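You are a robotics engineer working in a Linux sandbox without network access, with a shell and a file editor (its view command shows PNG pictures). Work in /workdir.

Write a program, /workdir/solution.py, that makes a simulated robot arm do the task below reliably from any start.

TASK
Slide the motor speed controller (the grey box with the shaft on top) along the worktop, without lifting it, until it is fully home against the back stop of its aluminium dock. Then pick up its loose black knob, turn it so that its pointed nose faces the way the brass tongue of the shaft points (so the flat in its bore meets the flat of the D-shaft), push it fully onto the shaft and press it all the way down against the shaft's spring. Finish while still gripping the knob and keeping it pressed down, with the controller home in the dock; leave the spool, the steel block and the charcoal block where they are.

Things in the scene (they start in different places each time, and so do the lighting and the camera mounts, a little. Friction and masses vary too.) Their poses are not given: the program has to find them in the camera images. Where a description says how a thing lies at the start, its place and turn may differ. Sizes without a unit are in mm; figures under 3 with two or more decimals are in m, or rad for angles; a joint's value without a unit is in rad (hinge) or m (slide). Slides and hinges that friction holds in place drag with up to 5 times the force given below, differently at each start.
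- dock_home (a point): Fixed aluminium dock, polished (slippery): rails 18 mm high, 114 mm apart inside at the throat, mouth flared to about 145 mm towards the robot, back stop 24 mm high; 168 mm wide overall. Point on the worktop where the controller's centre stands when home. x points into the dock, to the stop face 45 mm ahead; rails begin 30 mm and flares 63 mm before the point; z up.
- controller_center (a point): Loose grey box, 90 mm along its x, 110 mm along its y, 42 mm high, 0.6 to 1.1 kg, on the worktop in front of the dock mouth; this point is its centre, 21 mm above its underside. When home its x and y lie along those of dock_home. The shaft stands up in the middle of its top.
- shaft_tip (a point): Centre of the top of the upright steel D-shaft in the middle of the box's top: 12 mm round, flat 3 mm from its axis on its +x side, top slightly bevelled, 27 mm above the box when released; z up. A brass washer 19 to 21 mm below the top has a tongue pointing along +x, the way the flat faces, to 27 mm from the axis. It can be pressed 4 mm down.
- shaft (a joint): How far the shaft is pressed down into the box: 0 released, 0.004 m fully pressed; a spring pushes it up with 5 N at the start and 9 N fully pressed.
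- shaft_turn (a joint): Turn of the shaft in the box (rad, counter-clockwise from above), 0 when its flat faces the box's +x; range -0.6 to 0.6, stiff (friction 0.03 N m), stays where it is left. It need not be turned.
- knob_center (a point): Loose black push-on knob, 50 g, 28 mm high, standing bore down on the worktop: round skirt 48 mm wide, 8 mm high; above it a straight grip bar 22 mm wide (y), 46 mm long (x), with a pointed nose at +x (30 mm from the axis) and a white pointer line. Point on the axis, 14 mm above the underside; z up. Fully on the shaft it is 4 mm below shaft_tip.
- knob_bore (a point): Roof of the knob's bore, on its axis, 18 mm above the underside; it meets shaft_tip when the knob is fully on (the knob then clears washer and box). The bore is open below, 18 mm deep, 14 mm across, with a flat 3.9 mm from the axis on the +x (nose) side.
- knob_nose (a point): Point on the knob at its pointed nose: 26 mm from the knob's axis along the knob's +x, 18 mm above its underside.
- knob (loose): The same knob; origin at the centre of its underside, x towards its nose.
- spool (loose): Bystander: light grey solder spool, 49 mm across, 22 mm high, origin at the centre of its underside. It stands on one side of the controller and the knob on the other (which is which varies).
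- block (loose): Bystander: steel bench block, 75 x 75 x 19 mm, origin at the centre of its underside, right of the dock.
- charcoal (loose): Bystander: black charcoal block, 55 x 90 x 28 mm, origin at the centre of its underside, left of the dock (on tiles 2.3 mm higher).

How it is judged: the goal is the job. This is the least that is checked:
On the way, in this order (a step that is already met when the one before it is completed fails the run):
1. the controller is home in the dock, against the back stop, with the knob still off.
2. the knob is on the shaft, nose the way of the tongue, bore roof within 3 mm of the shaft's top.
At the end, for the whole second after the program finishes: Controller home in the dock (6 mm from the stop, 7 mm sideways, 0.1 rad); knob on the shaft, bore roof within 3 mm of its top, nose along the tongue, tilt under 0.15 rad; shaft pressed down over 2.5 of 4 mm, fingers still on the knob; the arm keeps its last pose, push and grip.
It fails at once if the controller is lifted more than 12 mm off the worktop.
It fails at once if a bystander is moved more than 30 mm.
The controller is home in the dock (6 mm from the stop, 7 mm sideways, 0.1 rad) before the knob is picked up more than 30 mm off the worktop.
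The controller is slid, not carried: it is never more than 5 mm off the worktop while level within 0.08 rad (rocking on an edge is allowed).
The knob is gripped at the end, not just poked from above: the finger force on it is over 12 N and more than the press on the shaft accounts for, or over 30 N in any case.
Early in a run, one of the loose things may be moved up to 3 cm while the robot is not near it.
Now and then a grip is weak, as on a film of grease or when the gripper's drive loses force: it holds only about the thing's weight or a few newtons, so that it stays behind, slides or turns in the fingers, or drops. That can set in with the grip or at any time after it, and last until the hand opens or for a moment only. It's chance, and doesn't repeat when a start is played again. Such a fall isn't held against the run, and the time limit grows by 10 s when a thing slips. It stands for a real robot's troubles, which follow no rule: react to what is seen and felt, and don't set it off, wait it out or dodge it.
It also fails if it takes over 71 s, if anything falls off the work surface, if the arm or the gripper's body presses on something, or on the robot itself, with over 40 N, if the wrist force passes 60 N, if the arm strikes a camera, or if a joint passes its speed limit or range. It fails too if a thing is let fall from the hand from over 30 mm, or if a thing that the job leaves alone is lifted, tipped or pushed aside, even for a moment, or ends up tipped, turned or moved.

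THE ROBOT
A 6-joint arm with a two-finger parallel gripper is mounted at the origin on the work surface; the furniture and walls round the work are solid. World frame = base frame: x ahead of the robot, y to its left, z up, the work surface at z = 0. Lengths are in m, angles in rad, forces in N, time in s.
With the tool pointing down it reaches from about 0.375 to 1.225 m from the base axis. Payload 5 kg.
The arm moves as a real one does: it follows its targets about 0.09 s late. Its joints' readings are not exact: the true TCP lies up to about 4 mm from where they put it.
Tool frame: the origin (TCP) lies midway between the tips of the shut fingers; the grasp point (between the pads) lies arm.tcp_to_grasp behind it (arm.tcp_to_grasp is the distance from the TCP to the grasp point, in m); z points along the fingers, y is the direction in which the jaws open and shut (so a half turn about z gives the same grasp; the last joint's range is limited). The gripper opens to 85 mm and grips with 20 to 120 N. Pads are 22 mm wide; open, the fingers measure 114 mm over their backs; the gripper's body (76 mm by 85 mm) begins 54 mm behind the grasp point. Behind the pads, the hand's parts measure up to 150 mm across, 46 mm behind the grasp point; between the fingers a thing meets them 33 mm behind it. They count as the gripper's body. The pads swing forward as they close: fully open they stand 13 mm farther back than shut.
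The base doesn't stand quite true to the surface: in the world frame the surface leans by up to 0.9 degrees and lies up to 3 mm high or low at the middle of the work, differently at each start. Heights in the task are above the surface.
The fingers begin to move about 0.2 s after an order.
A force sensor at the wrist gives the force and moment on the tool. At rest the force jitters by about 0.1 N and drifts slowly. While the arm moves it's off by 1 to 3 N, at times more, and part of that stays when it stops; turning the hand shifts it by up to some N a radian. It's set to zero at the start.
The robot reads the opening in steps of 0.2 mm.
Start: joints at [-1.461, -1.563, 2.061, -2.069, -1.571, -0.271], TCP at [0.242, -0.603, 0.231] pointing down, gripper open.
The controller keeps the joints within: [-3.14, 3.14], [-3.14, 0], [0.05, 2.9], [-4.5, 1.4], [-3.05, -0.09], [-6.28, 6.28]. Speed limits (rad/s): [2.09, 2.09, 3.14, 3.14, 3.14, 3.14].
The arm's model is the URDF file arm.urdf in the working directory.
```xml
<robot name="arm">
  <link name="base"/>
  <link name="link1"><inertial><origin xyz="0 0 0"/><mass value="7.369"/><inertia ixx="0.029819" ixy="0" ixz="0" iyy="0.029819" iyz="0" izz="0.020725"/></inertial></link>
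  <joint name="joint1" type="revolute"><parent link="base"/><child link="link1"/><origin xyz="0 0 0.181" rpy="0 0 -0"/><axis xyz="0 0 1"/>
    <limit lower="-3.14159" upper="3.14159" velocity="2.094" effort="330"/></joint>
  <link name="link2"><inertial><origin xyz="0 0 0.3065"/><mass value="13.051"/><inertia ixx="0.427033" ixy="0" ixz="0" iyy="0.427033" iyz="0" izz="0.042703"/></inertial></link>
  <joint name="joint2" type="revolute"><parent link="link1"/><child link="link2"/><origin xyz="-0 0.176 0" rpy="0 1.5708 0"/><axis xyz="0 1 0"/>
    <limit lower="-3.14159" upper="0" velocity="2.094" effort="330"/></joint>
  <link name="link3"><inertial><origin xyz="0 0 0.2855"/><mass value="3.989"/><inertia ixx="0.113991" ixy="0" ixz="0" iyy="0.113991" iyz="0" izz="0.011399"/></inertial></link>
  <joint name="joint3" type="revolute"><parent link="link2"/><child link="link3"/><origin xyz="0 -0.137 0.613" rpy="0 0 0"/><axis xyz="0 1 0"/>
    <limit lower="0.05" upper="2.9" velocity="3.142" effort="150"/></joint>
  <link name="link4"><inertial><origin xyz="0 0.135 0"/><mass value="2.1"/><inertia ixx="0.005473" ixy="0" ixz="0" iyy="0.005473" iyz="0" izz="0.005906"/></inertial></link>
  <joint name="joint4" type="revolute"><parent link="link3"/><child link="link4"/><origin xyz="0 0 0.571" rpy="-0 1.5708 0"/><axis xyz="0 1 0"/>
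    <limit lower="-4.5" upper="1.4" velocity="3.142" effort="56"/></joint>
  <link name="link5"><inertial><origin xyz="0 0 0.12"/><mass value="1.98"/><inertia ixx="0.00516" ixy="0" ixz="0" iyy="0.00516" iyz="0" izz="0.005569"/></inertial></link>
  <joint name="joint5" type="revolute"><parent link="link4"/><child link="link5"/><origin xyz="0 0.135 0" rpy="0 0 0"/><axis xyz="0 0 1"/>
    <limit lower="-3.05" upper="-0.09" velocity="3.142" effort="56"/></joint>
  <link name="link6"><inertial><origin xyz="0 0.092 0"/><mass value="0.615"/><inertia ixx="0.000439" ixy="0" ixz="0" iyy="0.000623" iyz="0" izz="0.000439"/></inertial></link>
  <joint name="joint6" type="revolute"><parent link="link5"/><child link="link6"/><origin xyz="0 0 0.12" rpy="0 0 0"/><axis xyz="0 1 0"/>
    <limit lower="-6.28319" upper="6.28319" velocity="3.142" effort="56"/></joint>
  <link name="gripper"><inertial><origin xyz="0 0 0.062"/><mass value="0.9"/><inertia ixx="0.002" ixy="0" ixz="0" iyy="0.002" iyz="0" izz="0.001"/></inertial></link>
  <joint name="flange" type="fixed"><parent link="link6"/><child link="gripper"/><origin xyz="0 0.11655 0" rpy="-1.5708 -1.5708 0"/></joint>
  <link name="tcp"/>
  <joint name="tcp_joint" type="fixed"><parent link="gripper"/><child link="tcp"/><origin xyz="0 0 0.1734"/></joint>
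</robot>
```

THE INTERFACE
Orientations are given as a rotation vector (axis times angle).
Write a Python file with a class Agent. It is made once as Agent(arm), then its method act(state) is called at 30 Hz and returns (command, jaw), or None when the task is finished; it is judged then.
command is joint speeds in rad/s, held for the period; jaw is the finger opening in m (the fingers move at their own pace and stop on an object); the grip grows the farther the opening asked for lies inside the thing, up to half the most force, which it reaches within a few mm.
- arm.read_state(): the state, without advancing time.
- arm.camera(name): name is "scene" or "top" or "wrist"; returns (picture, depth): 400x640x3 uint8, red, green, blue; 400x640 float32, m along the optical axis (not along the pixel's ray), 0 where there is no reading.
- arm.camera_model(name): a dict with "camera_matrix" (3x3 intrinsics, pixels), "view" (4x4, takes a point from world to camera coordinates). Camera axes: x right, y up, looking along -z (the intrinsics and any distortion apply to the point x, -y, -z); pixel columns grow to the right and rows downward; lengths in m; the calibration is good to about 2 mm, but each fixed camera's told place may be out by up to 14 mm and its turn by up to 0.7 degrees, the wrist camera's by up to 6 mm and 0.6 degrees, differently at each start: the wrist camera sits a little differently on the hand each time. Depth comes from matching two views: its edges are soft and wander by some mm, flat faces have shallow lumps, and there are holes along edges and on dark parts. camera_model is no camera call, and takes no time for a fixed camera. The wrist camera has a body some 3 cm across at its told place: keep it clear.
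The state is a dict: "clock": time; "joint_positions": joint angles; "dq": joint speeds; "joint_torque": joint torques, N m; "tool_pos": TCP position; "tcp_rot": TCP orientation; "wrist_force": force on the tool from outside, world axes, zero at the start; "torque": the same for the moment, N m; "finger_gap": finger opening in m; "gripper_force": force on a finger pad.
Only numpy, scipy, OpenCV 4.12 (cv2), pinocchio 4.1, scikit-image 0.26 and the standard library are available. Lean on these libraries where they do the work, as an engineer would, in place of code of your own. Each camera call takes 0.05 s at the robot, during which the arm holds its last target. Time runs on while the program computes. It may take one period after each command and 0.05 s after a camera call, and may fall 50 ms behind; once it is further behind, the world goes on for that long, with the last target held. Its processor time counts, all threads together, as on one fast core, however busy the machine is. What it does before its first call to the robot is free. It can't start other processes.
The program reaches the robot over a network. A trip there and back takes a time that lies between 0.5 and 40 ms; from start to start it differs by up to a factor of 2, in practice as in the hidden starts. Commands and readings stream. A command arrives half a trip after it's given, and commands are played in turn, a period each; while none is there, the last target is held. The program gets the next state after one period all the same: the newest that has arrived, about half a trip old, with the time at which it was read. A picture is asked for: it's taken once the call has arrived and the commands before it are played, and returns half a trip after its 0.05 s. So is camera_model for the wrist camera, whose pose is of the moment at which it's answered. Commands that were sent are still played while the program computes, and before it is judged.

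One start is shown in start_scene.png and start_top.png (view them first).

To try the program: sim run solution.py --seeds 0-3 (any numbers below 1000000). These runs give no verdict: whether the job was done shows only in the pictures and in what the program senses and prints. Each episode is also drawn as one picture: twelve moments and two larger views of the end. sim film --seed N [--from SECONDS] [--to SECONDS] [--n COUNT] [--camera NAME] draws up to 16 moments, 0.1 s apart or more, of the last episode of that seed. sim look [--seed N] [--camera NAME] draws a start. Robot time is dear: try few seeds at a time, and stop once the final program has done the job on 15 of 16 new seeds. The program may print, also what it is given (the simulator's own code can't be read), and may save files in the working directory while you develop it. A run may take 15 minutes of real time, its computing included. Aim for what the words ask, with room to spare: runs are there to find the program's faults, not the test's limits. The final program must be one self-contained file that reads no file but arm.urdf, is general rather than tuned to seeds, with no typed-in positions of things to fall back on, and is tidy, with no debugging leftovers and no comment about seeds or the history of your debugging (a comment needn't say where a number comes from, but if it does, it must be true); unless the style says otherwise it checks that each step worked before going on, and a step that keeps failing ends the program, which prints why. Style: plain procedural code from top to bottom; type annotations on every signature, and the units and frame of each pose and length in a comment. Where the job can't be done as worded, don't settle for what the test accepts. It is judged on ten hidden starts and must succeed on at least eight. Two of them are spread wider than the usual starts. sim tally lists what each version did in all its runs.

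```bash
cd /workdir; ls -la; sim --help; nproc; python3 -V
```

View /workdir/start_scene.png

View /workdir/start_top.png

```text
total 684
drwxr-xr-x  3 agent agent   4096 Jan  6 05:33 .
drwxr-xr-x 23 root  root    4096 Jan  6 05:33 ..
-rw-r--r--  1 agent agent   2861 Jan  1  1970 arm.urdf
drwxr-xr-x  2 agent agent   4096 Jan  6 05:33 pics
-rw-r--r--  1 agent agent 309644 Jan  1  1970 start_scene.png
-rw-r--r--  1 agent agent 371714 Jan  1  1970 start_top.png
usage: sim [-h] {run,look,film,tally} ...

positional arguments:
  {run,look,film,tally}

options:
  -h, --help            show this help message and exit
4
Python 3.13.15
```

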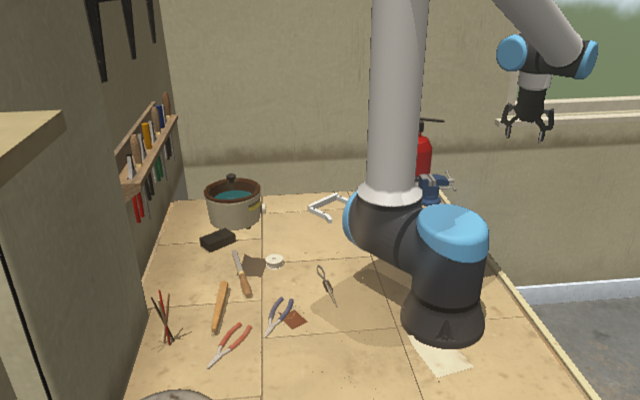

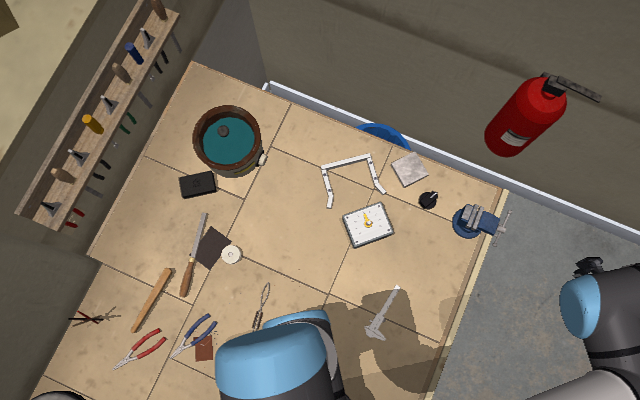

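```bash
cd /workdir; for c in run look film tally; do sim $c --help; done; ls pics; for s in 1 2 3 4; do sim look --seed $s --camera top; done; sim look --seed 1 --camera wrist; python3 -c "import matplotlib; print(matplotlib.__version__)"
```

```text
usage: sim run [-h] [--seeds SEEDS] [--film] program

positional arguments:
  program

options:
  -h, --help     show this help message and exit
  --seeds SEEDS
  --film
usage: sim look [-h] [--seed SEED] [--camera CAMERA]

options:
  -h, --help       show this help message and exit
  --seed SEED
  --camera CAMERA
usage: sim film [-h] [--seed SEED] [--from START] [--to STOP] [--n N]
                [--camera CAMERA]

options:
  -h, --help       show this help message and exit
  --seed SEED
  --from START
  --to STOP
  --n N
  --camera CAMERA
usage: sim tally [-h] [program]

positional arguments:
  program

options:
  -h, --help  show this help message and exit
picture: /workdir/pics/look_1.png
picture: /workdir/pics/look_2.png
picture: /workdir/pics/look_3.png
picture: /workdir/pics/look_4.png
picture: /workdir/pics/look_5.png
Traceback (most recent call last):
  File "<string>", line 1, in <module>
    import matplotlib; print(matplotlib.__version__)
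    ^^^^^^^^^^^^^^^^^
ModuleNotFoundError: No module named 'matplotlib'
```

```bash
cd /workdir; python3 -c "
import cv2,numpy as np
im=[cv2.imread(f'pics/look_{i}.png') for i in range(1,6)]
print([i.shape for i in im])
cv2.imwrite('pics/m.png',np.vstack([np.hstack(im[:2]),np.hstack(im[2:4])]))"
```

View /workdir/pics/m.png

View /workdir/pics/look_5.png

```text
[(400, 640, 3), (400, 640, 3), (400, 640, 3), (400, 640, 3), (400, 640, 3)]
```

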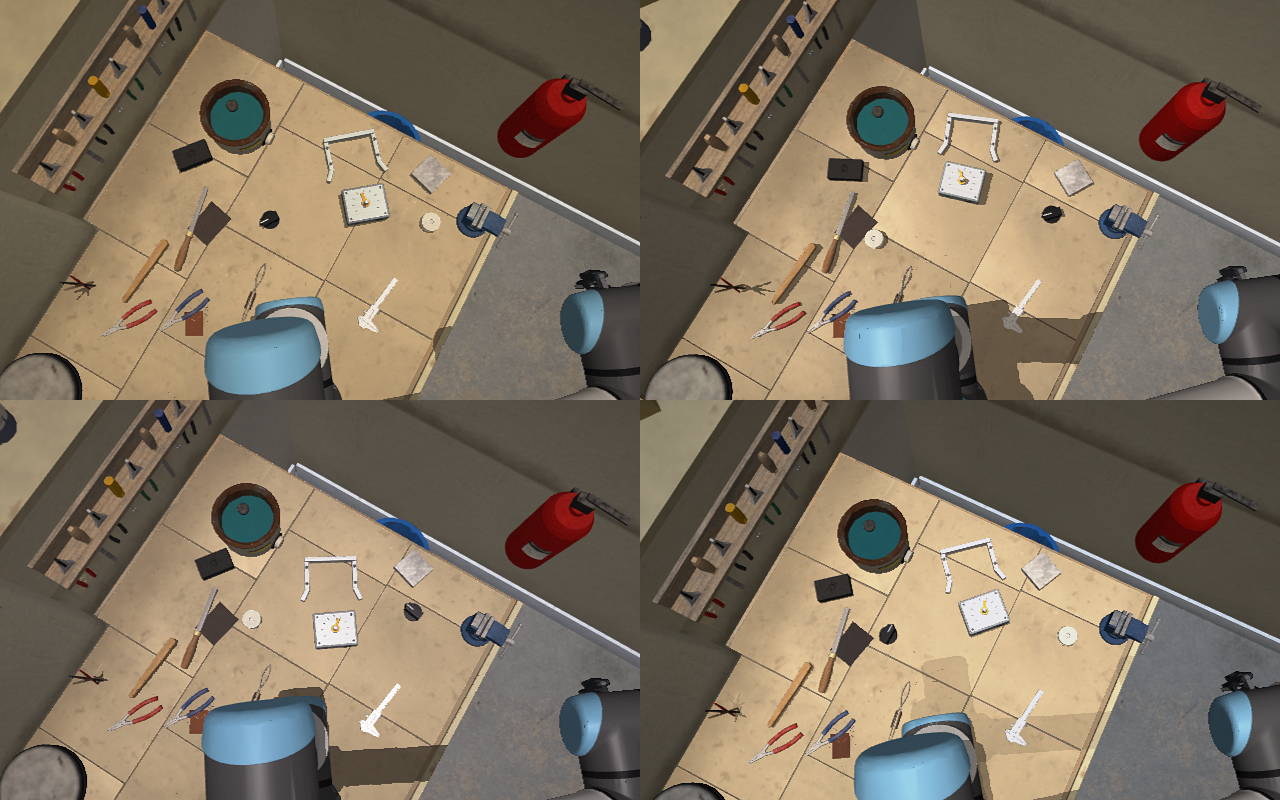

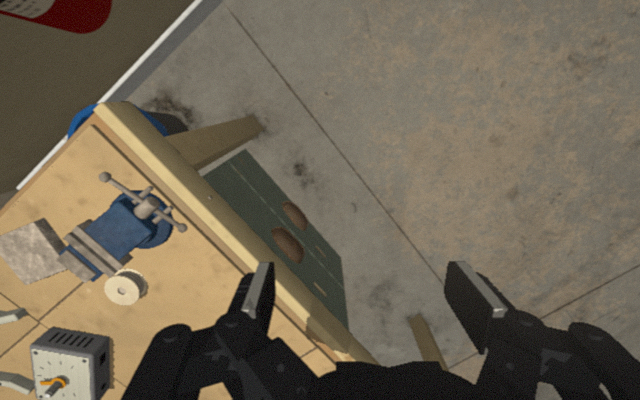

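```bash
cd /workdir; mkdir -p d; cat > p0.py <<'E'
import numpy as np, pickle, time, os
class Agent:
    def __init__(s, arm):
        s.arm=arm; print([a for a in dir(arm) if not a.startswith('_')], arm.tcp_to_grasp)
    def act(s, st):
        d={'st':st}
        for n in ('top','scene','wrist'):
            d[n]=(*s.arm.camera(n), s.arm.camera_model(n))
        print(st); print({n:d[n][2] for n in ('top','scene','wrist')})
        k=len(os.listdir('/workdir/d'))
        pickle.dump(d,open(f'/workdir/d/s{time.time_ns()}.pkl','wb'))
        return None
E
time sim run p0.py --seeds 0-0; ls d
```

```text
seed 0: ran (1.49 s)
  peaks (forces smoothed over 0.04 s; joint_speed as a share of its limit): {'wrist_N': 0.04, 'joint_speed': 0.0}
  printed:
    ['Unreachable', 'camera', 'camera_model', 'read_state', 'tcp_to_grasp'] 0.0187
    {'clock': 0.0, 'joint_positions': array([-1.4610267 , -1.56331481,  2.06125133, -2.06879001, -1.57079997,
           -0.27107002]), 'dq': array([ 4.91090441e-04, -1.88142322e-04, -1.77655118e-03, -2.78877724e-05,
           -2.62330381e-03,  1.46312076e-04]), 'joint_torque': array([-2.90496647e-01, -4.11779134e+01, -4.17310057e+01, -4.12771421e+00,
           -3.47886548e-03,  1.54674753e-03]), 'tool_pos': array([ 0.24155874, -0.60343542,  0.23132232]), 'tcp_rot': array([ 2.60170536e+00, -1.76080810e+00,  5.38182657e-05]), 'wrist_force': array([0., 0., 0.]), 'torque': array([-8.44786072e-05, -1.18864099e-03,  7.19021298e-04]), 'gripper_force': 0.0, 'finger_gap': 0.085408}
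    {'top': {'camera_matrix': array([[524.27833009,   0.        , 320.71634128],
           [  0.        , 524.27833009, 200.43207939],
           [  0.        ,   0.        ,   1.        ]]), 'view': array([[-0.00985392, -0.99992065, -0.00784809, -0.02084235],
           [ 0.97709744, -0.0112968 ,  0.21249229, -0.54150326],
           [-0.21256409, -0.00557446,  0.97713123, -1.27490392],
           [ 0.        ,  0.        ,  0.        ,  1.        ]])}, 'scene': {'camera_matrix': array([[497.66247343,   0.        , 317.70952254],
           [  0.        , 497.66247343, 208.00701454],
           [  0.        ,   0.        ,   1.        ]]), 'view': array([[-0.61823903, -0.78529485, -0.03305301,  0.25828653],
           [ 0.34699958, -0.31043189,  0.88499906, -0.2468353 ],
           [-0.70524591,  0.53567158,  0.46441809, -1.16562246],
           [ 0.        ,  0.        ,  0.        ,  1.        ]])}, 'wrist': {'camera_matrix': array([[297.18372273,   0.        , 320.11748539],
           [  0.        , 297.18372273, 197.56551461],
           [  0.        ,   0.        ,   1.        ]]), 'view': array([[-9.28303146e-01, -3.71824202e-01, -1.80849810e-04,
             2.45974721e-02],
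           [ 3.52192714e-01, -8.79134651e-01, -3.21064724e-01,
            -5.74733837e-01],
           [ 1.19220643e-01, -2.98109087e-01,  9.47057237e-01,
            -5.89837221e-01],
           [ 0.00000000e+00,  0.00000000e+00,  0.00000000e+00,
             1.00000000e+00]])}}
1 run
s1799213632156693640.pkl

real	0m4.033s
user	0m0.023s
sys	0m0.007s
```

```bash
cd /workdir; cat > u.py <<'E'
import numpy as np, cv2, pickle, glob
from scipy.spatial.transform import Rotation as Rot
np.set_printoptions(precision=4,suppress=True,linewidth=150)
def cloud(dep,m):
    K=m['camera_matrix'];T=np.linalg.inv(m['view'])
    v,u=np.mgrid[:400,:640]
    P=np.stack([(u-K[0,2])/K[0,0]*dep,-(v-K[1,2])/K[1,1]*dep,-dep],-1)
    return P@T[:3,:3].T+T[:3,3]
def cm(z,lo,hi,ok=None):
    c=cv2.applyColorMap(np.clip((z-lo)/(hi-lo)*255,0,255).astype(np.uint8),cv2.COLORMAP_TURBO)
    if ok is not None:c[~ok]=0
    return c
E
python3 -c "
from u import *
d=pickle.load(open(glob.glob('d/s*')[0],'rb'))
st=d['st'];T=np.eye(4);T[:3,:3]=Rot.from_rotvec(st['tcp_rot']).as_matrix();T[:3,3]=st['tool_pos']
print(T);print(np.linalg.inv(T)@np.linalg.inv(d['wrist'][2]['view']))
o=[]
for n in ('top','wrist','scene'):
  im,dep,m=d[n];P=cloud(dep,m);print(n,np.linalg.inv(m['view'])[:3,3])
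  o.append(np.hstack([im[...,::-1],cm(P[...,2],-.02,.08,dep>0)]))
  if n=='top':
    for u,v in [(227,140),(368,225),(350,160),(475,220),(510,120),(195,65),(500,190),(430,390),(198,185),(428,200),(232,254),(400,110),(150,130)]: print(u,v,P[v,u])
cv2.imwrite('pics/m.png',np.vstack(o))
im,dep,m=d['top'];P=cloud(dep,m)
cv2.imwrite('pics/m2.png',cv2.resize(np.vstack([im[110:290,160:520,::-1],cm(P[...,2],-.02,.08,dep>0)[110:290,160:520]]),None,fx=3.5,fy=3.5,interpolation=cv2.INTER_NEAREST))
"
```

View /workdir/pics/m.png

View /workdir/pics/m2.png

```text
[[ 0.3717 -0.9284  0.      0.2416]
 [-0.9284 -0.3717 -0.0001 -0.6034]
 [ 0.0001  0.     -1.      0.2313]
 [ 0.      0.      0.      1.    ]]
[[ 0.0001  0.947   0.3211  0.0837]
 [ 1.     -0.0002  0.0001 -0.0247]
 [ 0.0002  0.3211 -0.947  -0.1428]
 [ 0.      0.      0.      1.    ]]
top [ 0.2579 -0.0341  1.3607]
227 140 [0.6899 0.2077 0.1038]
368 225 [ 0.4859 -0.1496  0.0028]
350 160 [ 0.6633 -0.1062  0.0048]
475 220 [ 0.4924 -0.4243  0.0239]
510 120 [ 0.8736 -0.6467 -0.2645]
195 65 [0.9328 0.3161 0.0314]
500 190 [ 0.2579 -0.0341  1.3607]
430 390 [ 0.0739 -0.2902  0.0004]
198 185 [0.5973 0.2993 0.0108]
428 200 [ 0.5496 -0.3088  0.01  ]
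232 254 [0.4118 0.2027 0.0185]
400 110 [ 1.0551 -0.344  -0.6169]
150 130 [0.7437 0.4274 0.0363]
wrist [ 0.2956 -0.672   0.3741]
scene [-0.5767  0.7506  0.7683]
```

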